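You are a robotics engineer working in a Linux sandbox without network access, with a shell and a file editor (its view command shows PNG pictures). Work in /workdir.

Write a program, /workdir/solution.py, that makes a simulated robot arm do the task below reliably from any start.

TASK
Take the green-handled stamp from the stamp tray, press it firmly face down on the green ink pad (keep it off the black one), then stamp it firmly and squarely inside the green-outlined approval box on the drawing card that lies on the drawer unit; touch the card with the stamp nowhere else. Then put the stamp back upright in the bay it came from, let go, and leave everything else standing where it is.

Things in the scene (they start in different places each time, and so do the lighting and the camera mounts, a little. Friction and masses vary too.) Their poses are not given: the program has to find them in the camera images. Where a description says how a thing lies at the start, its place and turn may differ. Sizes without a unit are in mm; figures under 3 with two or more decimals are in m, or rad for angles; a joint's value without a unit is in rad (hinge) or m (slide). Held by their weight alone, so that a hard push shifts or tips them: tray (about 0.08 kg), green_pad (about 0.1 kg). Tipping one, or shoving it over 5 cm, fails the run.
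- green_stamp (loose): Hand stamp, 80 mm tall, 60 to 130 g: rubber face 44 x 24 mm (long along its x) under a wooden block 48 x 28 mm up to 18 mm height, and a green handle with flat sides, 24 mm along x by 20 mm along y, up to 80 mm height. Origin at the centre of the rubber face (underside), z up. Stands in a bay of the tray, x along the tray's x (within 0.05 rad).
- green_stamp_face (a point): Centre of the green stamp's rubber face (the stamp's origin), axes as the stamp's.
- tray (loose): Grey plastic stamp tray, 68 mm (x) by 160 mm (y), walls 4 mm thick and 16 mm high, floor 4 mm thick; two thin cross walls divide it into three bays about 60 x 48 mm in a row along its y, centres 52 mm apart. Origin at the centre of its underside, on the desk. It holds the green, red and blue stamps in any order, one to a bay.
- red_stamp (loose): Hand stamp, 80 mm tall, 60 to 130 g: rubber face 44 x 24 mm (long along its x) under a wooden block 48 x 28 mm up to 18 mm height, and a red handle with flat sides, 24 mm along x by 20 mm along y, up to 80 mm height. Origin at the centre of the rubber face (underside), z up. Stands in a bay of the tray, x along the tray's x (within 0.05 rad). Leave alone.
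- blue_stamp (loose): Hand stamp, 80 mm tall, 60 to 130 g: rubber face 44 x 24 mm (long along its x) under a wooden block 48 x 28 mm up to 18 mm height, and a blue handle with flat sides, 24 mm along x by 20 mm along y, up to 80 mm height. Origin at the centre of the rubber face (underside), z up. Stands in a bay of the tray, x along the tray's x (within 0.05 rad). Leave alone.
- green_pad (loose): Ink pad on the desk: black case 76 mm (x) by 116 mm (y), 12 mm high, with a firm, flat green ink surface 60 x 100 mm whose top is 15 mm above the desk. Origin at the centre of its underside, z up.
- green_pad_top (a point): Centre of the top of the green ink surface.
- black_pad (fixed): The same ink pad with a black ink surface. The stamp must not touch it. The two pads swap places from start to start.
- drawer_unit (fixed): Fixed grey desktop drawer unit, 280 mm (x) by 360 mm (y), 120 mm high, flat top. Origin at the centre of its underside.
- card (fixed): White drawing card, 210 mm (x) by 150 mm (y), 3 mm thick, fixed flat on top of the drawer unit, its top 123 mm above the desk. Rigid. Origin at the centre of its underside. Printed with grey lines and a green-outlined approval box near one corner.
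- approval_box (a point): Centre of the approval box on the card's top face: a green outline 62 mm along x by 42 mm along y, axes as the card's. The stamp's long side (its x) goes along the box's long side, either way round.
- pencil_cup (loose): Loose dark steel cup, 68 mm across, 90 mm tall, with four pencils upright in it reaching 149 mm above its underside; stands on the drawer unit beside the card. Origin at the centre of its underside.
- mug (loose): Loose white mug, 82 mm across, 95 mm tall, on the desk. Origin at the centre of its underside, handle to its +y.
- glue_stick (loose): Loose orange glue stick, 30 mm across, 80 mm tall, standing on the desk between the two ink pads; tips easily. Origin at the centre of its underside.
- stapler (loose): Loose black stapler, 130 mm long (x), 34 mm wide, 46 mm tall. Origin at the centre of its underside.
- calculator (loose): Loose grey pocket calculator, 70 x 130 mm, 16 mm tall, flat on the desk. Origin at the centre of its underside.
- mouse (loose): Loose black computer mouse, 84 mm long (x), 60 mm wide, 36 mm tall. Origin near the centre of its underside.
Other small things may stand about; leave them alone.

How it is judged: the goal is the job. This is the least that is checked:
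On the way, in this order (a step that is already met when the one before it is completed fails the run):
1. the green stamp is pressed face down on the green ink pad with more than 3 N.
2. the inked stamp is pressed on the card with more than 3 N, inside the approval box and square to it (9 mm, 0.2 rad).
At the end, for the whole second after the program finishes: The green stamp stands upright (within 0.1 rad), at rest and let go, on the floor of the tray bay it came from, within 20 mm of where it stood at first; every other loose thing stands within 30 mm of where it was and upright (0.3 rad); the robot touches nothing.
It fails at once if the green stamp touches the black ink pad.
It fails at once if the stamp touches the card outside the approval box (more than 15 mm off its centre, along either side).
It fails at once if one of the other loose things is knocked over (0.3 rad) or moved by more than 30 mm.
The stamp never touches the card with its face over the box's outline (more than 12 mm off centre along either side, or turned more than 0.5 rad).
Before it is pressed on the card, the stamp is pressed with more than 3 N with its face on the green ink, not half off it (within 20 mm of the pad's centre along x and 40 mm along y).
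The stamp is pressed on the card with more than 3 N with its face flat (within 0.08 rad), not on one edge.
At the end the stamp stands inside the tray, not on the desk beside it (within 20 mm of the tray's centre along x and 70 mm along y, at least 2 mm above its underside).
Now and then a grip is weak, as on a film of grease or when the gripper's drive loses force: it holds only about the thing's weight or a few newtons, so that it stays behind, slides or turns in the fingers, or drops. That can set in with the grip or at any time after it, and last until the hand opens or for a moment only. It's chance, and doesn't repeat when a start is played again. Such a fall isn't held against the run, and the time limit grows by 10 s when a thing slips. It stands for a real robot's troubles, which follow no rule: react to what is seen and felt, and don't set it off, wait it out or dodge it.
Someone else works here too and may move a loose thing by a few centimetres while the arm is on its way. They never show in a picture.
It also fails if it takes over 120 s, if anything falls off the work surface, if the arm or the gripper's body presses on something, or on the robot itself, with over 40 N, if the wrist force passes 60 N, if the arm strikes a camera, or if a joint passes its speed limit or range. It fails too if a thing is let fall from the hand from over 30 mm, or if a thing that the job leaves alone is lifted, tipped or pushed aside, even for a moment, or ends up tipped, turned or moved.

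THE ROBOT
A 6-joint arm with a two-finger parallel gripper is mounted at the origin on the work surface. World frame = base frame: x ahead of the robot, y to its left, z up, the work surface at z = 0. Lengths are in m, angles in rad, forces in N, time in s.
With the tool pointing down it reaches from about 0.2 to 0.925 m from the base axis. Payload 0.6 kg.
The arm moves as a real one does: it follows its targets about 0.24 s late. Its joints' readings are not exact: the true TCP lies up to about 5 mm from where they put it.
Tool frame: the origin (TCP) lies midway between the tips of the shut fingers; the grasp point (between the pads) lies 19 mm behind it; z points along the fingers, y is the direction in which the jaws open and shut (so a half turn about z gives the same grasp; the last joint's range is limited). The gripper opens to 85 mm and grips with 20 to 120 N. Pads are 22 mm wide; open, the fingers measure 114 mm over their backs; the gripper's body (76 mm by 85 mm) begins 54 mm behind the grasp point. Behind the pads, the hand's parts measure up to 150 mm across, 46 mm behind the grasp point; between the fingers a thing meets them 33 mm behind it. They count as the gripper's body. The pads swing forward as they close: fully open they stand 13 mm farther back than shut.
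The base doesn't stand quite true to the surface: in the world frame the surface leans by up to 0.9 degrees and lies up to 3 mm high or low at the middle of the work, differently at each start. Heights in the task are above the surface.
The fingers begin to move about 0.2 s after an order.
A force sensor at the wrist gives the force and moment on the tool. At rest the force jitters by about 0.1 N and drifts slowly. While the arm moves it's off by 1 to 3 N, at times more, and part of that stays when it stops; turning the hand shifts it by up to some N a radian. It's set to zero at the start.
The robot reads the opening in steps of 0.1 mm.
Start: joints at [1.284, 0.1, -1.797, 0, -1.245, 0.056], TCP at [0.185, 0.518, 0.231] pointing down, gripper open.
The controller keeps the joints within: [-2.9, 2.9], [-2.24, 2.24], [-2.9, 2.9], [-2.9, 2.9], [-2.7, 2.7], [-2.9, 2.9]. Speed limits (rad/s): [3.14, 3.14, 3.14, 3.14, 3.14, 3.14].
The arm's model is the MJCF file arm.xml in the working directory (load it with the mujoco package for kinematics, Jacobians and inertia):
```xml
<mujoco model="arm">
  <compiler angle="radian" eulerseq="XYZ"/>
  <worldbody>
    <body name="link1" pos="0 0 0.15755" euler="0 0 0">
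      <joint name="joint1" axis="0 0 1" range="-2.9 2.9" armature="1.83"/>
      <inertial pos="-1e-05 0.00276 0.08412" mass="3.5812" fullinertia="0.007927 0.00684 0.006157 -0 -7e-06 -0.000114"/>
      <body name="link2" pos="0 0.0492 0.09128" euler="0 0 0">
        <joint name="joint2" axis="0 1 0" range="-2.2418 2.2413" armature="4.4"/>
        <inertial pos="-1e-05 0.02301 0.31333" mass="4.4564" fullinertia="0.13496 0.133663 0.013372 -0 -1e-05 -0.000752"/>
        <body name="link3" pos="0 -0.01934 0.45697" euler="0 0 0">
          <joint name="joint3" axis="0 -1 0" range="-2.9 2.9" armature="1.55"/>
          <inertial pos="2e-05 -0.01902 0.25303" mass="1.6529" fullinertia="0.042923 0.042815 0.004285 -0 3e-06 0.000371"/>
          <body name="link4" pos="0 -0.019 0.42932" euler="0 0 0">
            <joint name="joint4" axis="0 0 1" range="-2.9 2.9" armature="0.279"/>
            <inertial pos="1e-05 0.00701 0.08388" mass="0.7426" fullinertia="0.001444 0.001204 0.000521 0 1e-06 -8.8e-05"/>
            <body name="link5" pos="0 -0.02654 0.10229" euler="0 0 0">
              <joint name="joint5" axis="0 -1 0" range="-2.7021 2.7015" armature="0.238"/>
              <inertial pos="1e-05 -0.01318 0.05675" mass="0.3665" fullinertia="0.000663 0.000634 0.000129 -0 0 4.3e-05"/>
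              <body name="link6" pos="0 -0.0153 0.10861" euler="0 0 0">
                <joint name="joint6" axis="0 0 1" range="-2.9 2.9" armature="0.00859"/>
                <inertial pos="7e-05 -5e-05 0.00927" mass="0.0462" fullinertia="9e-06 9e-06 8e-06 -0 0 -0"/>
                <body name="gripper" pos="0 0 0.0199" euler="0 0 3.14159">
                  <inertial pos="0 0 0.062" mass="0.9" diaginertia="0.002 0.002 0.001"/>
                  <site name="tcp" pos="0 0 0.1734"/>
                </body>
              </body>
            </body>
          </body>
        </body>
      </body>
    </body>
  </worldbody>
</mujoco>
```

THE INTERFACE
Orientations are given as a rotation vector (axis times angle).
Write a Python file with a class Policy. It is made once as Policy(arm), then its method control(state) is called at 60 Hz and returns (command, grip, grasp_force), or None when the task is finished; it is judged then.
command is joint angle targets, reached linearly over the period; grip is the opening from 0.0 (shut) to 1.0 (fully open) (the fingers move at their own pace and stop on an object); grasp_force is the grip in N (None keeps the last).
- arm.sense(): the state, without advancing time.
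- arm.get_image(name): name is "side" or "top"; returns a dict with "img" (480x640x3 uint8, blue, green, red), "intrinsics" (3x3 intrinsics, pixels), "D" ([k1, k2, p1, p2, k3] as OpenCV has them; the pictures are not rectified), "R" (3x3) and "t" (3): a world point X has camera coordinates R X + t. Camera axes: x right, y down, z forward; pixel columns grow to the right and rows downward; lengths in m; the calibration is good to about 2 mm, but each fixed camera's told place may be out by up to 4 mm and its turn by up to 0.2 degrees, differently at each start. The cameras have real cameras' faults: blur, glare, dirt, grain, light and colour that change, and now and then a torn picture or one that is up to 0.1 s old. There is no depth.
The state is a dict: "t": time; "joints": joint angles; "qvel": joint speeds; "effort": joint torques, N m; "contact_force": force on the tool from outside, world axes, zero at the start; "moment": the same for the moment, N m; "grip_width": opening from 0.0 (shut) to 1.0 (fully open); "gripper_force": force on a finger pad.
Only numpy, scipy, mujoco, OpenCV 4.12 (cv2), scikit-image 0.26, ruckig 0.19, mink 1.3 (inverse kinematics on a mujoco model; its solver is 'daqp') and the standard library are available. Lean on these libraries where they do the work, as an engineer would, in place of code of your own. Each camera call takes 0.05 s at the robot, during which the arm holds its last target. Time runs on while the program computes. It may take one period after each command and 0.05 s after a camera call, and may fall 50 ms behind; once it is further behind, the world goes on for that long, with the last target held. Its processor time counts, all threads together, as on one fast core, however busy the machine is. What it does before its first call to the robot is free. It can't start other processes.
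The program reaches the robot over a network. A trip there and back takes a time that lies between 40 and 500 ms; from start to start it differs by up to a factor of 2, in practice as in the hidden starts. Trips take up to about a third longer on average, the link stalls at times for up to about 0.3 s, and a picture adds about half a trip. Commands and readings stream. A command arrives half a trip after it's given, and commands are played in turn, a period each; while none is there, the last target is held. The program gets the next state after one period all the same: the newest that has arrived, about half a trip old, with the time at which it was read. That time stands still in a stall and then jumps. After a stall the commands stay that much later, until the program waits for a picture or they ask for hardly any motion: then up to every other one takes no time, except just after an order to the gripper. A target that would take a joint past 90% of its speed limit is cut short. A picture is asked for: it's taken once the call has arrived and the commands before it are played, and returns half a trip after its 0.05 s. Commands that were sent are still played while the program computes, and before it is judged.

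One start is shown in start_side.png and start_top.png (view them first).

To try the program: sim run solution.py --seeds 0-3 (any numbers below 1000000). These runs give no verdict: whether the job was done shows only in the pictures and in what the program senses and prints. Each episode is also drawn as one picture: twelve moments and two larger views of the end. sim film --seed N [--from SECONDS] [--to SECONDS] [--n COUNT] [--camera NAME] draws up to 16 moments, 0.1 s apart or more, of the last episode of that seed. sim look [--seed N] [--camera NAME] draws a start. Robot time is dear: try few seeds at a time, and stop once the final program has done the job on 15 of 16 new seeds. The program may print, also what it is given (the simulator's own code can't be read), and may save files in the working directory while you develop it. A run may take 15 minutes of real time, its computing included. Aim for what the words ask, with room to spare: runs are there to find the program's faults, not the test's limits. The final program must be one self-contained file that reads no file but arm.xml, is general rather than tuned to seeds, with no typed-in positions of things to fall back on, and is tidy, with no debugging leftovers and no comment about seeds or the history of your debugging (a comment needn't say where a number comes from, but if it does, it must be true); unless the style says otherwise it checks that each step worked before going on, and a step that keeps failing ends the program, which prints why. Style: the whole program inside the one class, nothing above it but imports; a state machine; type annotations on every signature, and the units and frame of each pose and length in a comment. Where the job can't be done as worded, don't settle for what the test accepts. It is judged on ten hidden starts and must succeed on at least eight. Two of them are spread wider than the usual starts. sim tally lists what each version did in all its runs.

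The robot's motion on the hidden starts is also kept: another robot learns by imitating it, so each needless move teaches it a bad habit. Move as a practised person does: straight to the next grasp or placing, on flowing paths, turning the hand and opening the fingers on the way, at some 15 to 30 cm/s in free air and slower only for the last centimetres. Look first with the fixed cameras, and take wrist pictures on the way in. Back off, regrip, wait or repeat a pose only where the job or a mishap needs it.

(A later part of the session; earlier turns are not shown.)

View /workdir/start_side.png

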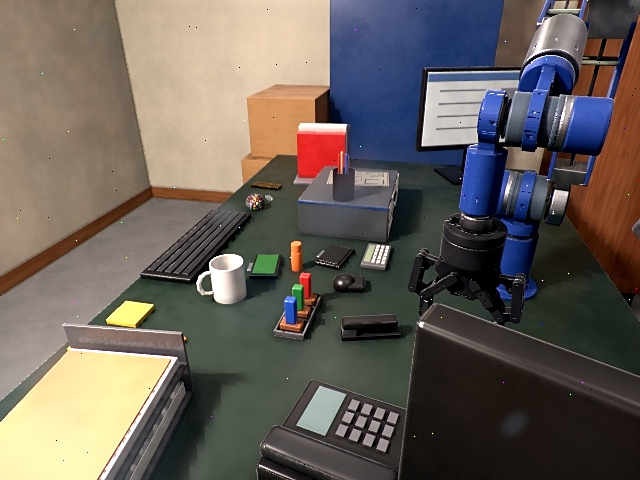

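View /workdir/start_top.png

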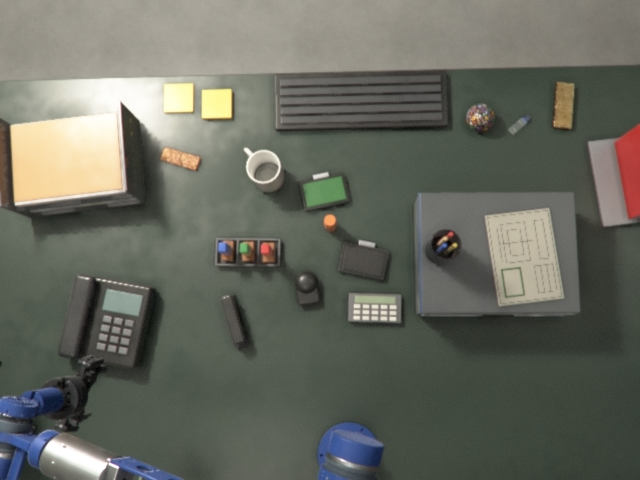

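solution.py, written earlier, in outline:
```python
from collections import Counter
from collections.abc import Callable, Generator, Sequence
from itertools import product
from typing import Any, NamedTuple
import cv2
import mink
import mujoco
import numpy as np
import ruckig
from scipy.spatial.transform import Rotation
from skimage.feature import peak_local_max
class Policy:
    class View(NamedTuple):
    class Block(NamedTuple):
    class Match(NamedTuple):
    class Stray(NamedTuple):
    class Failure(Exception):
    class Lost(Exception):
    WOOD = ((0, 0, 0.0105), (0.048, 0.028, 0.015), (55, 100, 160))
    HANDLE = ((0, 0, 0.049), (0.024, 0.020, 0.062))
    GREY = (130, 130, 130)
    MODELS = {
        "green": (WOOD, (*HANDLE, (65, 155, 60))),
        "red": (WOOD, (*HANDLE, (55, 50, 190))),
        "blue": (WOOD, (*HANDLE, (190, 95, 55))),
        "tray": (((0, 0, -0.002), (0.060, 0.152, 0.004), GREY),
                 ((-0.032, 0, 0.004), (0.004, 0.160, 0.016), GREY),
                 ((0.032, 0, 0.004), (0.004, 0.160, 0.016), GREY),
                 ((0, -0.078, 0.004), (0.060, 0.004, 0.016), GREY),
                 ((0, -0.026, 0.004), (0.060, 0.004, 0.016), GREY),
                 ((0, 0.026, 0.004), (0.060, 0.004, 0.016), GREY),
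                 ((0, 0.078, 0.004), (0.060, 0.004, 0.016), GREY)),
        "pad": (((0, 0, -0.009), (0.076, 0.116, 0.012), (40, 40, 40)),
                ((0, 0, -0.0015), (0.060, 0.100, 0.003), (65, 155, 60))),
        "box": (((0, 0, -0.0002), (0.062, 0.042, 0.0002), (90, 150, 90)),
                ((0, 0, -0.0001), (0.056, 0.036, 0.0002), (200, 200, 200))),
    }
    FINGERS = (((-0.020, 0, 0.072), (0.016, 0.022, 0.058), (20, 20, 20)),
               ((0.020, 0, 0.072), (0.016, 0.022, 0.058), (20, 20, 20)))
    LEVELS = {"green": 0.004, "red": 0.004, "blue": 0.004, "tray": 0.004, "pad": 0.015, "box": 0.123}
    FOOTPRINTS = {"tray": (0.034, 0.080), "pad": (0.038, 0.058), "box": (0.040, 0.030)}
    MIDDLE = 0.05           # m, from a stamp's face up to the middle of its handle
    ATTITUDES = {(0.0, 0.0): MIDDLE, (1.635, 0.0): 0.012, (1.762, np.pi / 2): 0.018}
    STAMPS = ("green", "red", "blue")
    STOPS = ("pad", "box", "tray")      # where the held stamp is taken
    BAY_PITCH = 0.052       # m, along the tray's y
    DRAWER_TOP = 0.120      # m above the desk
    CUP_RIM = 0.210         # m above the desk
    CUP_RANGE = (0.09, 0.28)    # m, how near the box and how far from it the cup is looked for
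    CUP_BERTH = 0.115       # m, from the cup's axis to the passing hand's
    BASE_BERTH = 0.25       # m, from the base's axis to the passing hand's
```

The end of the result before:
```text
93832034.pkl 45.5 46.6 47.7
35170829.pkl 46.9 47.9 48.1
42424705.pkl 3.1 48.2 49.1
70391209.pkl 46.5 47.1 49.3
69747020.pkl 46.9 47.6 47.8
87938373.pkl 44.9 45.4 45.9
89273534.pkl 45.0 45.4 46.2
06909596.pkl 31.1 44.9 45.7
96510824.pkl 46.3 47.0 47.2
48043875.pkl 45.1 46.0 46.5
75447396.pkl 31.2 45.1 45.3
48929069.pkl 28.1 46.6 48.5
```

```bash
cd /workdir && cat dev.py inj2.py > dinj2.py; sim run dinj2.py --seeds 19 | grep -v -e 'upd _measure [a-z]* side.*True'; . ./fn.sh; mkinj "('put_back',0,0.030,0.7)" 20;  sim tally | tail -3
```

```text
seed 19: ran (29.07 s, 0.72 s of it while the program computed)
  peaks (forces smoothed over 0.04 s; joint_speed as a share of its limit): {'wrist_N': 16.47, 'joint_speed': 0.24}
  printed:
      t4.2 track ['green', 'red', 'blue'] side [-0.  -0.2] [0.86 0.7 ]
      t8.1 upd _measure_held  side [0.89 0.19] True [0.81 0.77]
      t8.1 track ['pad'] side [-0.  -0.1] [0.92 0.82]
      t10.1 felt pad in 1.2 s [ 0.9 -0.  -0.2] sd [1.7 1.7 1.3]
      t13.5 upd _measure_held  side [ 2.44 -0.38] True [0.58 0.78]
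      t17.2 felt box in 3.1 s [  0.3  -0.3 -12.6] sd [2.2 2.4 2.2]
      t17.2 upd _press box  [-12.55] False 
    box: the grip has given way; the stamp has slid 12 mm
      t19.6 felt box in 0.8 s [ 0.9 -0.7 -0.1] sd [2.2 2.9 0.5]
      t23.3 upd _measure_held  side [-0.61 -0.54] True [0.84 0.78]
      t23.3 track ['red', 'blue'] side [-0.2 -0.1] [0.89 0.72]
      t26.1 felt tray in 1.4 s [0.4 0.1 0.2] sd [1.6 2.2 1.8]
      t27.7 track ['green'] side [-0.3  0.1] [0.89 0.67]
    Done: inked, stamped and put back.
    data/run_1799216605398311828.pkl
seed 19 drawn, picture: /workdir/pics/film_38_19.png
1 run
seed 20: ran (40.71 s, 3.31 s of it while the program computed)
  peaks (forces smoothed over 0.04 s; joint_speed as a share of its limit): {'wrist_N': 16.58, 'joint_speed': 0.25}; upsets: ['green_pad was moved 26 mm at 7.0 s']
  printed:
      t3.8 track ['green', 'red', 'blue'] side [-0.3  0. ] [0.87 0.8 ]
      t8.3 upd _measure_held  side [1.7  0.52] True [0.92 0.78]
      t8.3 track ['pad'] side [4.7 2.8] [0.96 0.82]
    pad: moved by 25 mm, 0.04 rad
      t10.7 felt pad in 1.2 s [ 1.  -0.1  1.3] sd [2.8 3.5 1.9]
      t14.2 upd _measure_held  side [0.26 0.11] True [0.65 0.76]
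      t16.2 felt box in 1.4 s [ 0.2 -0.1  1.3] sd [1.8 2.4 2.8]
    put_back: the stamp is not in the hand
      t18.3 stray None
      t23.9 stray Stray(middle=array([ 0.51999175, -0.3596471 ,  0.17634895]), yaw=np.float64(-0.2), lean=0.0, spin=0.0, level=0.123)
      t23.9 upd _measure green top [ 0.01 -0.01] True [0.75 0.88]
      t29.6 track ['green'] side [0.1 0.2] [0.63 0.84]
      t34.9 upd _measure_held  side [-1.51  0.27] True [0.9  0.81]
      t34.9 track ['red', 'blue'] side [-0.   0.1] [0.88 0.82]
      t37.7 felt tray in 1.3 s [ 0.2  0.1 -0.7] sd [1.5 2.1 0.9]
      t39.3 track ['green'] side [0.1 0. ] [0.87 0.74]
    Done: inked, stamped and put back.
    data/run_1799216633662414054.pkl
seed 20 drawn, picture: /workdir/pics/film_39_20.png
version 16, dinj2.py: 1 runs, on seeds 19; peak wrist force 16 N, highest fall 1 mm, largest shift of a thing to be left alone 2 mm
version 17, dinj.py: 1 runs, on seeds 20; peak wrist force 17 N, highest fall 0 mm, largest shift of a thing to be left alone 4 mm
The program as it stands hasn't run.
```

```bash
cd /workdir && cat dev.py acc.py > dacc.py; sim run dacc.py --seeds 21-24 | grep -e '^seed.*ran' -e stopped -e ACCURACY -e peaks -e Stopped -e survey
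```

```text
seed 21: ran (23.57 s, 0.7 s of it while the program computed)
  peaks (forces smoothed over 0.04 s; joint_speed as a share of its limit): {'wrist_N': 20.35, 'joint_speed': 0.28}
    ACCURACY mm [ 2.1 -1.8] rad -0.05 [0.84 0.83]
seed 22: ran (24.66 s, 0.68 s of it while the program computed)
  peaks (forces smoothed over 0.04 s; joint_speed as a share of its limit): {'wrist_N': 18.69, 'joint_speed': 0.24}
    ACCURACY mm [ 0.3 -0.7] rad -0.017 [0.87 0.87]
seed 23: ran (23.27 s, 0.85 s of it while the program computed)
  peaks (forces smoothed over 0.04 s; joint_speed as a share of its limit): {'wrist_N': 22.12, 'joint_speed': 0.26}; upsets: ['green_pad was moved 27 mm at 3.1 s']
    ACCURACY mm [-0.5 -1.9] rad 0.114 [0.69 0.87]
seed 24: ran (26.0 s, 0.83 s of it while the program computed)
  peaks (forces smoothed over 0.04 s; joint_speed as a share of its limit): {'wrist_N': 17.13, 'joint_speed': 0.26}; upsets: ['green_pad was moved 35 mm at 8.0 s']
    ACCURACY mm [-1.6  3.1] rad -0.052 [0.88 0.89]
```

```bash
cd /workdir && cat > z2.py <<'E'
import pickle,glob,cv2,numpy as np
out=[]
for f in sorted(glob.glob('data/run_*.pkl'))[-4:]:
    log,pics=pickle.load(open(f,'rb'))
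    from solution import Policy
    p=Policy(None); n,r,st,mean,yaws,mid,pose,lev,lh,bay=pics[-1]
    p.mean=mean;p.middle=mid;p.yaws=yaws;p.levels=lev
    col=[]
    for shots in ([pics[0][1],pics[2][1]],[pics[-1][1],pics[-2][1]]):
        v=p._view('top',shots); o=p._place(mean,'box'); A=p._turn(yaws['box'])
        c=np.array([[-.05,.04],[.05,.04],[.05,-.04],[-.05,-.04]])
        src=np.float32([p._pixel(mean,v,o+A[:,:2]@k) for k in c])
        M=cv2.getPerspectiveTransform(src,np.float32([[0,0],[300,0],[300,240],[0,240]]))
        w=cv2.warpPerspective(v.image,M,(300,240),flags=cv2.INTER_CUBIC); w=(w-w.min())/(w.max()-w.min())*255
        w=np.ascontiguousarray(w.astype(np.uint8))
        for x in (57,243):
            for y in (57,183): cv2.circle(w,(x,y),2,(0,0,255),-1)
        col.append(w)
    out.append(np.vstack(col))
cv2.imwrite('a.png',np.hstack(out))
E
python3 z2.py
```

View /workdir/a.png

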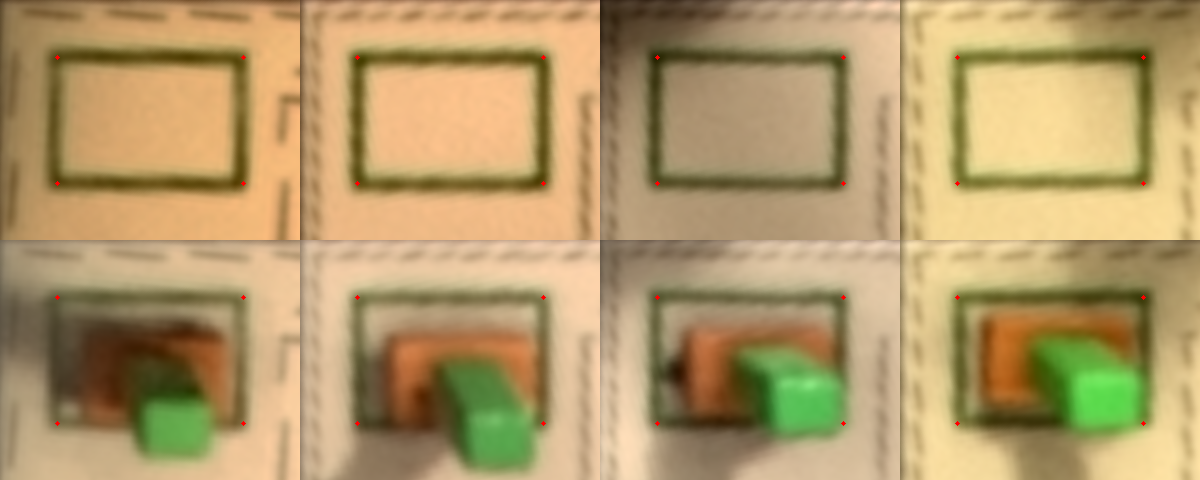

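```bash
cd /workdir && sim run solution.py --seeds 1000-1003; sim tally | tail -2
```

```text
seed 1000: ran (25.19 s, 0.86 s of it while the program computed)
  peaks (forces smoothed over 0.04 s; joint_speed as a share of its limit): {'wrist_N': 21.55, 'joint_speed': 0.29}; upsets: ['green_pad was moved 30 mm at 3.8 s']
  printed:
    pad: moved by 30 mm, 0.01 rad
    Done: inked, stamped and put back.
seed 1001: ran (26.07 s, 0.84 s of it while the program computed)
  peaks (forces smoothed over 0.04 s; joint_speed as a share of its limit): {'wrist_N': 24.83, 'joint_speed': 0.27}; upsets: ['green_pad was moved 31 mm at 7.5 s']
  printed:
    pad: moved by 33 mm, 0.00 rad
    Done: inked, stamped and put back.
seed 1002: ran (25.42 s, 0.77 s of it while the program computed)
  peaks (forces smoothed over 0.04 s; joint_speed as a share of its limit): {'wrist_N': 16.6, 'joint_speed': 0.19}
  printed:
    Done: inked, stamped and put back.
seed 1003: ran (26.87 s, 1.02 s of it while the program computed)
  peaks (forces smoothed over 0.04 s; joint_speed as a share of its limit): {'wrist_N': 25.08, 'joint_speed': 0.27}; upsets: ['green_pad was moved 34 mm at 3.4 s']
  printed:
    pad: moved by 33 mm, 0.01 rad
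    Done: inked, stamped and put back.
seed 1000 drawn, picture: /workdir/pics/film_47_1000.png
seed 1001 drawn, picture: /workdir/pics/film_47_1001.png
seed 1002 drawn, picture: /workdir/pics/film_47_1002.png
seed 1003 drawn, picture: /workdir/pics/film_47_1003.png
4 run
version 18, dacc.py: 4 runs, on seeds 21-24; peak wrist force 22 N, highest fall 0 mm, largest shift of a thing to be left alone 724 mm
version 19, solution.py as it stands: 4 runs, on seeds 1000-1003; peak wrist force 25 N, highest fall 0 mm, largest shift of a thing to be left alone 4 mm
```

View /workdir/pics/film_47_1000.png

View /workdir/pics/film_47_1003.png

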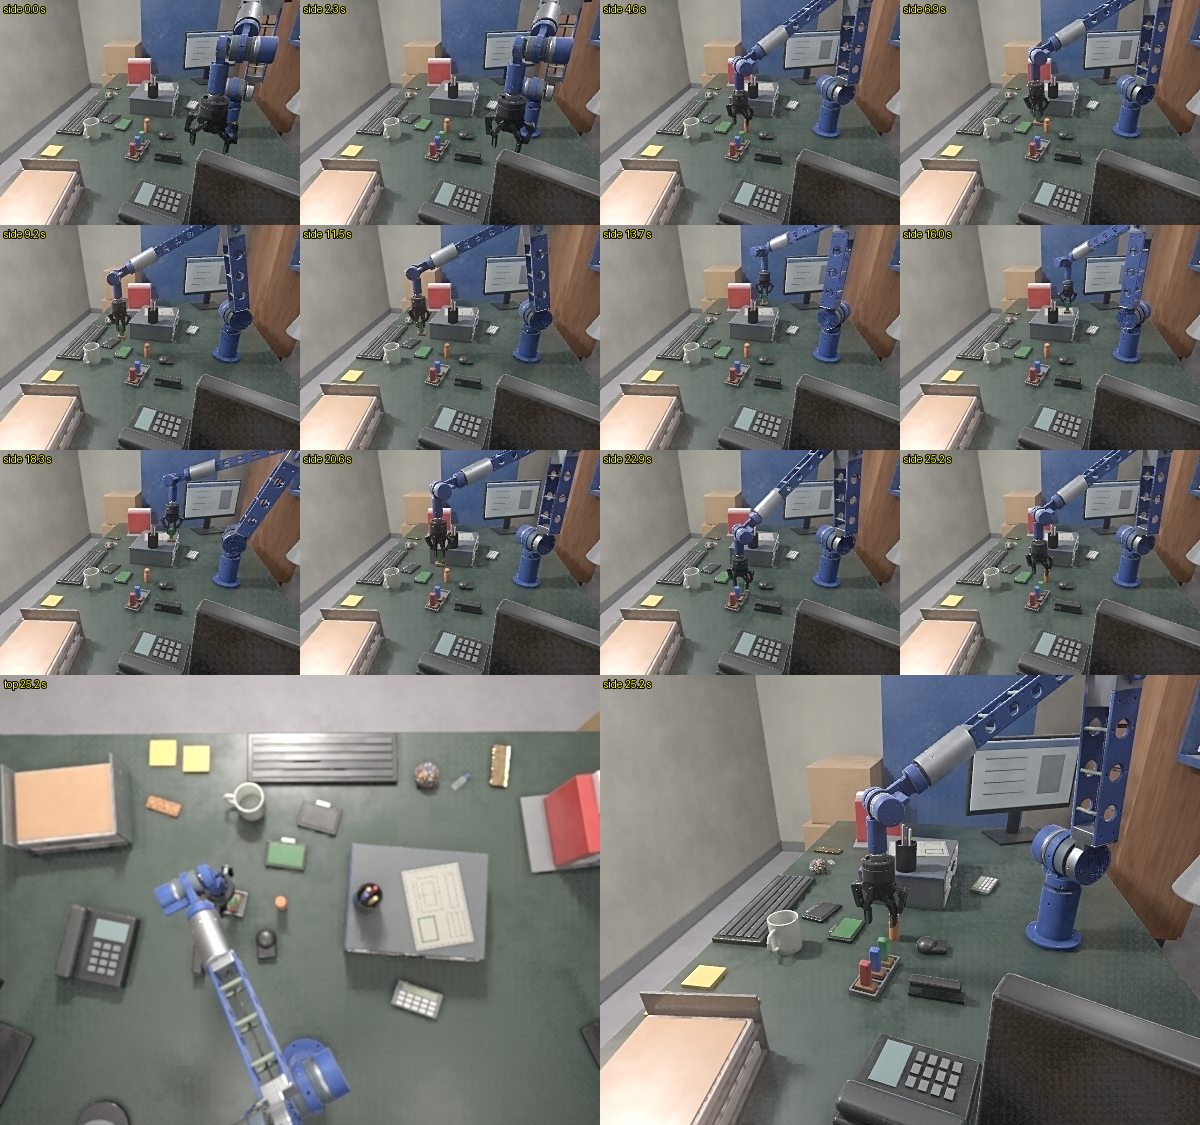

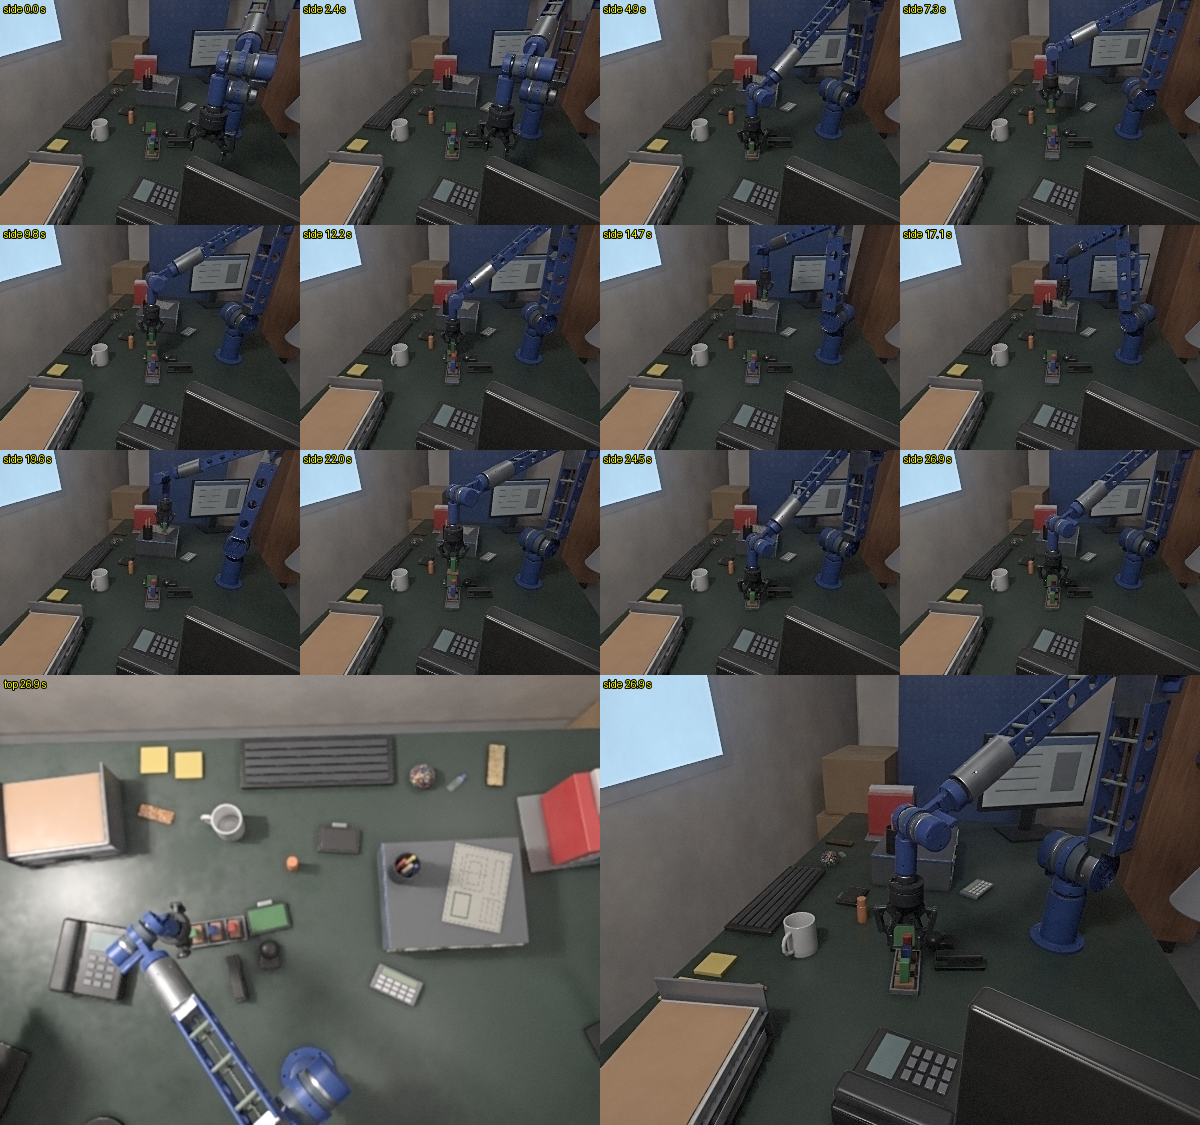

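```bash
cd /workdir && sim run solution.py --seeds 1004-1009 | grep -v drawn; sim tally | tail -1
```

```text
seed 1004: ran (28.47 s, 0.85 s of it while the program computed)
  peaks (forces smoothed over 0.04 s; joint_speed as a share of its limit): {'wrist_N': 17.41, 'joint_speed': 0.2}; upsets: ['green_pad was moved 32 mm at 8.2 s']
  printed:
    pad: moved by 32 mm, 0.02 rad
    Done: inked, stamped and put back.
seed 1005: ran (24.47 s, 0.72 s of it while the program computed)
  peaks (forces smoothed over 0.04 s; joint_speed as a share of its limit): {'wrist_N': 24.83, 'joint_speed': 0.24}
  printed:
    Done: inked, stamped and put back.
seed 1006: ran (26.67 s, 0.86 s of it while the program computed)
  peaks (forces smoothed over 0.04 s; joint_speed as a share of its limit): {'wrist_N': 20.1, 'joint_speed': 0.24}; upsets: ['green_pad was moved 27 mm at 7.1 s']
  printed:
    pad: moved by 25 mm, -0.08 rad
    Done: inked, stamped and put back.
seed 1007: ran (25.05 s, 0.89 s of it while the program computed)
  peaks (forces smoothed over 0.04 s; joint_speed as a share of its limit): {'wrist_N': 17.71, 'joint_speed': 0.23}; upsets: ['green_pad was moved 19 mm at 6.7 s']
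  printed:
    pad: moved by 17 mm, -0.01 rad
    Done: inked, stamped and put back.
seed 1008: ran (26.26 s, 0.86 s of it while the program computed)
  peaks (forces smoothed over 0.04 s; joint_speed as a share of its limit): {'wrist_N': 17.21, 'joint_speed': 0.27}; upsets: ['green_pad was moved 19 mm at 7.4 s']
  printed:
    pad: moved by 19 mm, -0.00 rad
    Done: inked, stamped and put back.
seed 1009: ran (26.97 s, 0.88 s of it while the program computed)
  peaks (forces smoothed over 0.04 s; joint_speed as a share of its limit): {'wrist_N': 17.14, 'joint_speed': 0.24}; upsets: ['green_pad was moved 32 mm at 6.8 s']
  printed:
    pad: moved by 32 mm, -0.05 rad
    Done: inked, stamped and put back.
6 run
version 19, solution.py as it stands: 10 runs, on seeds 1000-1009; peak wrist force 25 N, highest fall 0 mm, largest shift of a thing to be left alone 7 mm
```

```bash
cd /workdir && sim run solution.py --seeds 1010-1015 | grep -v drawn; sim tally | tail -1; python3 - <<'E'
import cv2,glob,numpy as np
T=[]
for s in range(1000,1016):
    f=sorted(glob.glob(f'pics/film_*_{s}.png'))[-1]; im=cv2.imread(f)
    c=cv2.resize(im[790:1030,720:1020],None,fx=1.3,fy=1.3,interpolation=cv2.INTER_CUBIC)
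    c=np.clip(c*(110/c.mean()),0,255).astype(np.uint8)
    cv2.putText(c,str(s),(5,18),0,.6,(0,255,255),2);T.append(c)
cv2.imwrite('a.png',np.vstack([np.hstack(T[i:i+4]) for i in range(0,16,4)]))
E
```

View /workdir/a.png

```text
seed 1010: ran (26.42 s, 0.74 s of it while the program computed)
  peaks (forces smoothed over 0.04 s; joint_speed as a share of its limit): {'wrist_N': 19.55, 'joint_speed': 0.28}
  printed:
    Done: inked, stamped and put back.
seed 1011: ran (25.61 s, 0.89 s of it while the program computed)
  peaks (forces smoothed over 0.04 s; joint_speed as a share of its limit): {'wrist_N': 19.67, 'joint_speed': 0.26}; upsets: ['green_pad was moved 32 mm at 6.8 s']
  printed:
    pad: moved by 32 mm, 0.00 rad
    Done: inked, stamped and put back.
seed 1012: ran (25.05 s, 0.75 s of it while the program computed)
  peaks (forces smoothed over 0.04 s; joint_speed as a share of its limit): {'wrist_N': 22.82, 'joint_speed': 0.26}
  printed:
    Done: inked, stamped and put back.
seed 1013: ran (27.72 s, 0.91 s of it while the program computed)
  peaks (forces smoothed over 0.04 s; joint_speed as a share of its limit): {'wrist_N': 16.45, 'joint_speed': 0.2}; upsets: ['green_pad was moved 30 mm at 7.7 s']
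  printed:
    pad: moved by 30 mm, 0.00 rad
    Done: inked, stamped and put back.
seed 1014: ran (24.23 s, 0.68 s of it while the program computed)
  peaks (forces smoothed over 0.04 s; joint_speed as a share of its limit): {'wrist_N': 17.05, 'joint_speed': 0.28}
  printed:
    Done: inked, stamped and put back.
seed 1015: ran (25.76 s, 0.87 s of it while the program computed)
  peaks (forces smoothed over 0.04 s; joint_speed as a share of its limit): {'wrist_N': 18.21, 'joint_speed': 0.29}; upsets: ['green_pad was moved 29 mm at 3.7 s']
  printed:
    pad: moved by 26 mm, 0.09 rad
    Done: inked, stamped and put back.
6 run
version 19, solution.py as it stands: 16 runs, on seeds 1000-1015; peak wrist force 25 N, highest fall 0 mm, largest shift of a thing to be left alone 7 mm
```

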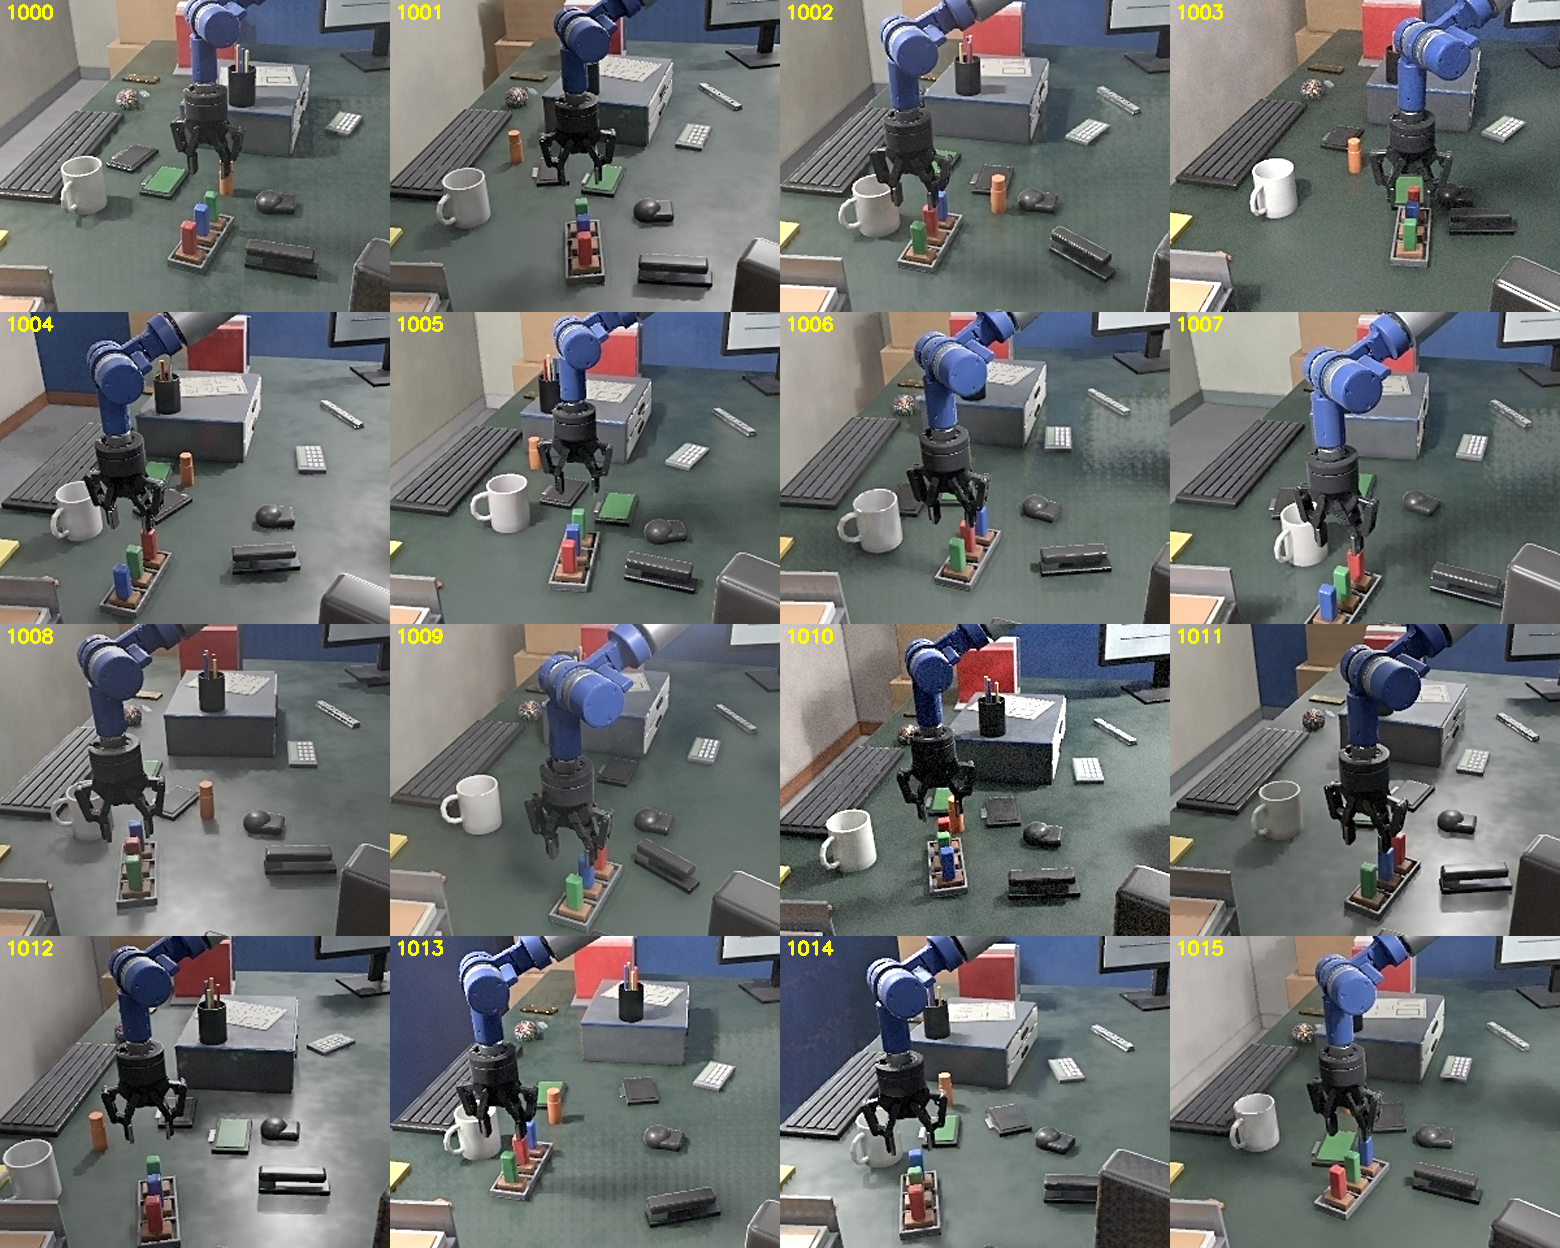

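```bash
cd /workdir && for s in 1004 1005 1006 1007 1008 1009; do sim look --seed $s --camera side; done; ls -t pics | head -8; python3 -c "
import cv2,glob,os
f=max(glob.glob('pics/*'),key=os.path.getmtime);print(f,cv2.imread(f).shape)"
```

```text
picture: /workdir/pics/look_276.png
picture: /workdir/pics/look_277.png
picture: /workdir/pics/look_278.png
picture: /workdir/pics/look_279.png
picture: /workdir/pics/look_280.png
picture: /workdir/pics/look_281.png
look_281.png
look_280.png
look_279.png
look_278.png
look_277.png
look_276.png
film_59_1015.png
film_59_1014.png
pics/look_281.png (480, 640, 3)
```

```bash
cd /workdir && python3 - <<'E'
import cv2,glob,numpy as np
R=[]
for i,s in enumerate(range(1004,1010)):
    e=cv2.resize(cv2.imread(sorted(glob.glob(f'pics/film_*_{s}.png'))[-1])[675:1125,600:1200],(640,480),interpolation=cv2.INTER_CUBIC)
    a=cv2.imread(f'pics/look_{276+i}.png')
    cx={1004:238,1005:278,1006:283,1007:270,1008:240,1009:290}[s]
    cs=[cv2.resize(x[270:385,cx-45:cx+45],None,fx=3,fy=3,interpolation=cv2.INTER_CUBIC).astype(np.float32) for x in (a,e)]
    cs=[c*(110/c.mean((0,1))) for c in cs]
    R.append(np.vstack([*cs,np.abs(cs[0]-cs[1])*2.5]).clip(0,255).astype(np.uint8))
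cv2.imwrite('a.png',np.hstack(R))
E
```

View /workdir/a.png

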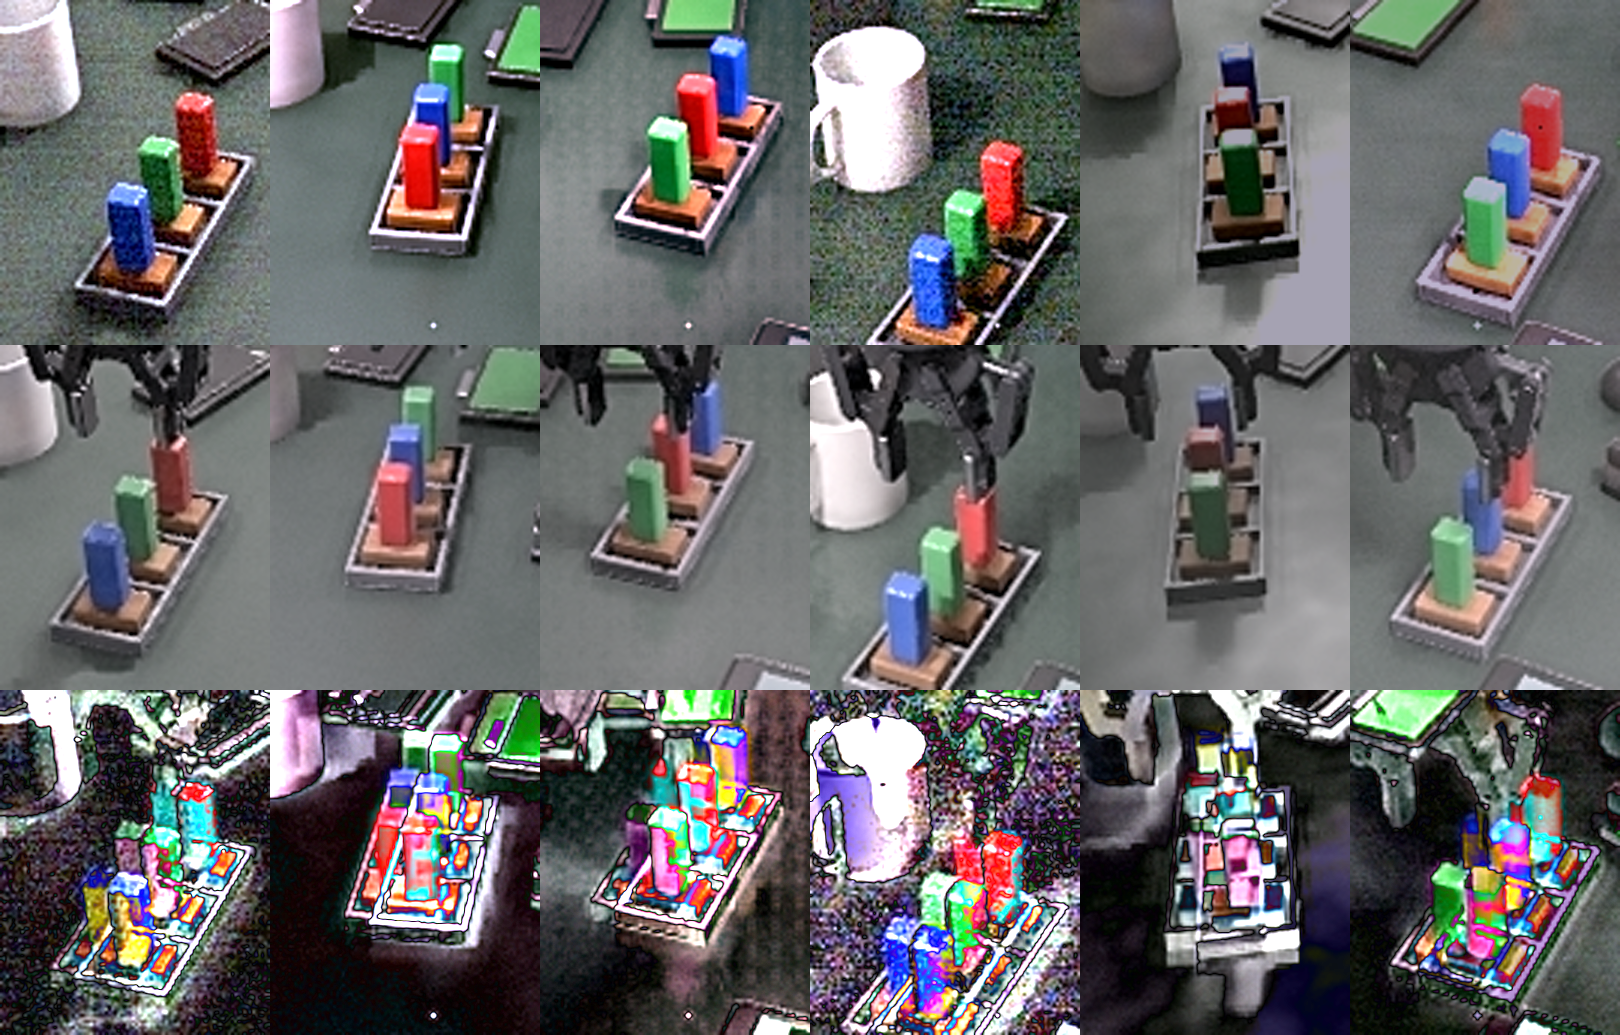

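```bash
cd /workdir && . ./fn.sh; mkinj "('stamp',1.0,0.032,0.3)" 9 | grep -v -e upd -e track; sim tally | tail -3; grep -n -i -e seed -e debug -e todo solution.py; wc -l solution.py; head -14 solution.py
```

```text
seed 9: ran (72.83 s, 1.82 s of it while the program computed)
  peaks (forces smoothed over 0.04 s; joint_speed as a share of its limit): {'wrist_N': 24.18, 'joint_speed': 0.4}; upsets: ['green_pad was moved 22 mm at 8.4 s']
  printed:
    pad: moved by 21 mm, 0.01 rad
      t11.9 felt pad in 1.4 s [0.4 0.  0.9] sd [2.6 3.4 1.7]
    stamp: the stamp is not in the hand
      t15.7 stray Stray(middle=array([0.5390488 , 0.10950327, 0.00933812]), yaw=np.float64(1.1271975511965975), lean=1.635, spin=0.0, level=0.0)
      t40.6 felt box in 2.0 s [ -32.3  407.  -160.1] sd [2.1 2.8 2.5]
      t50.1 felt box in 2.7 s [ -51.9  288.5 -103.9] sd [2.  2.9 2.4]
      t61.1 felt box in 1.7 s [ 0.3 -0.3 -1.2] sd [2.2 3.7 1.4]
      t69.3 felt tray in 2.1 s [ 0.3  0.2 -2. ] sd [1.5 2.8 1.4]
    Done: inked, stamped and put back.
    data/run_1799216901625853246.pkl
seed 9 drawn, picture: /workdir/pics/film_60_9.png
version 18, dacc.py: 4 runs, on seeds 21-24; peak wrist force 22 N, highest fall 0 mm, largest shift of a thing to be left alone 724 mm
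version 19, solution.py as it stands: 16 runs, on seeds 1000-1015; peak wrist force 25 N, highest fall 0 mm, largest shift of a thing to be left alone 7 mm
version 20, dinj.py: 1 runs, on seeds 9; peak wrist force 24 N, highest fall 126 mm, largest shift of a thing to be left alone 7 mm
1155 solution.py
from collections import Counter
from collections.abc import Callable, Generator, Sequence
from itertools import product
from typing import Any, NamedTuple

import cv2
import mink
import mujoco
import numpy as np
import ruckig
from scipy.spatial.transform import Rotation
from skimage.feature import peak_local_max
```

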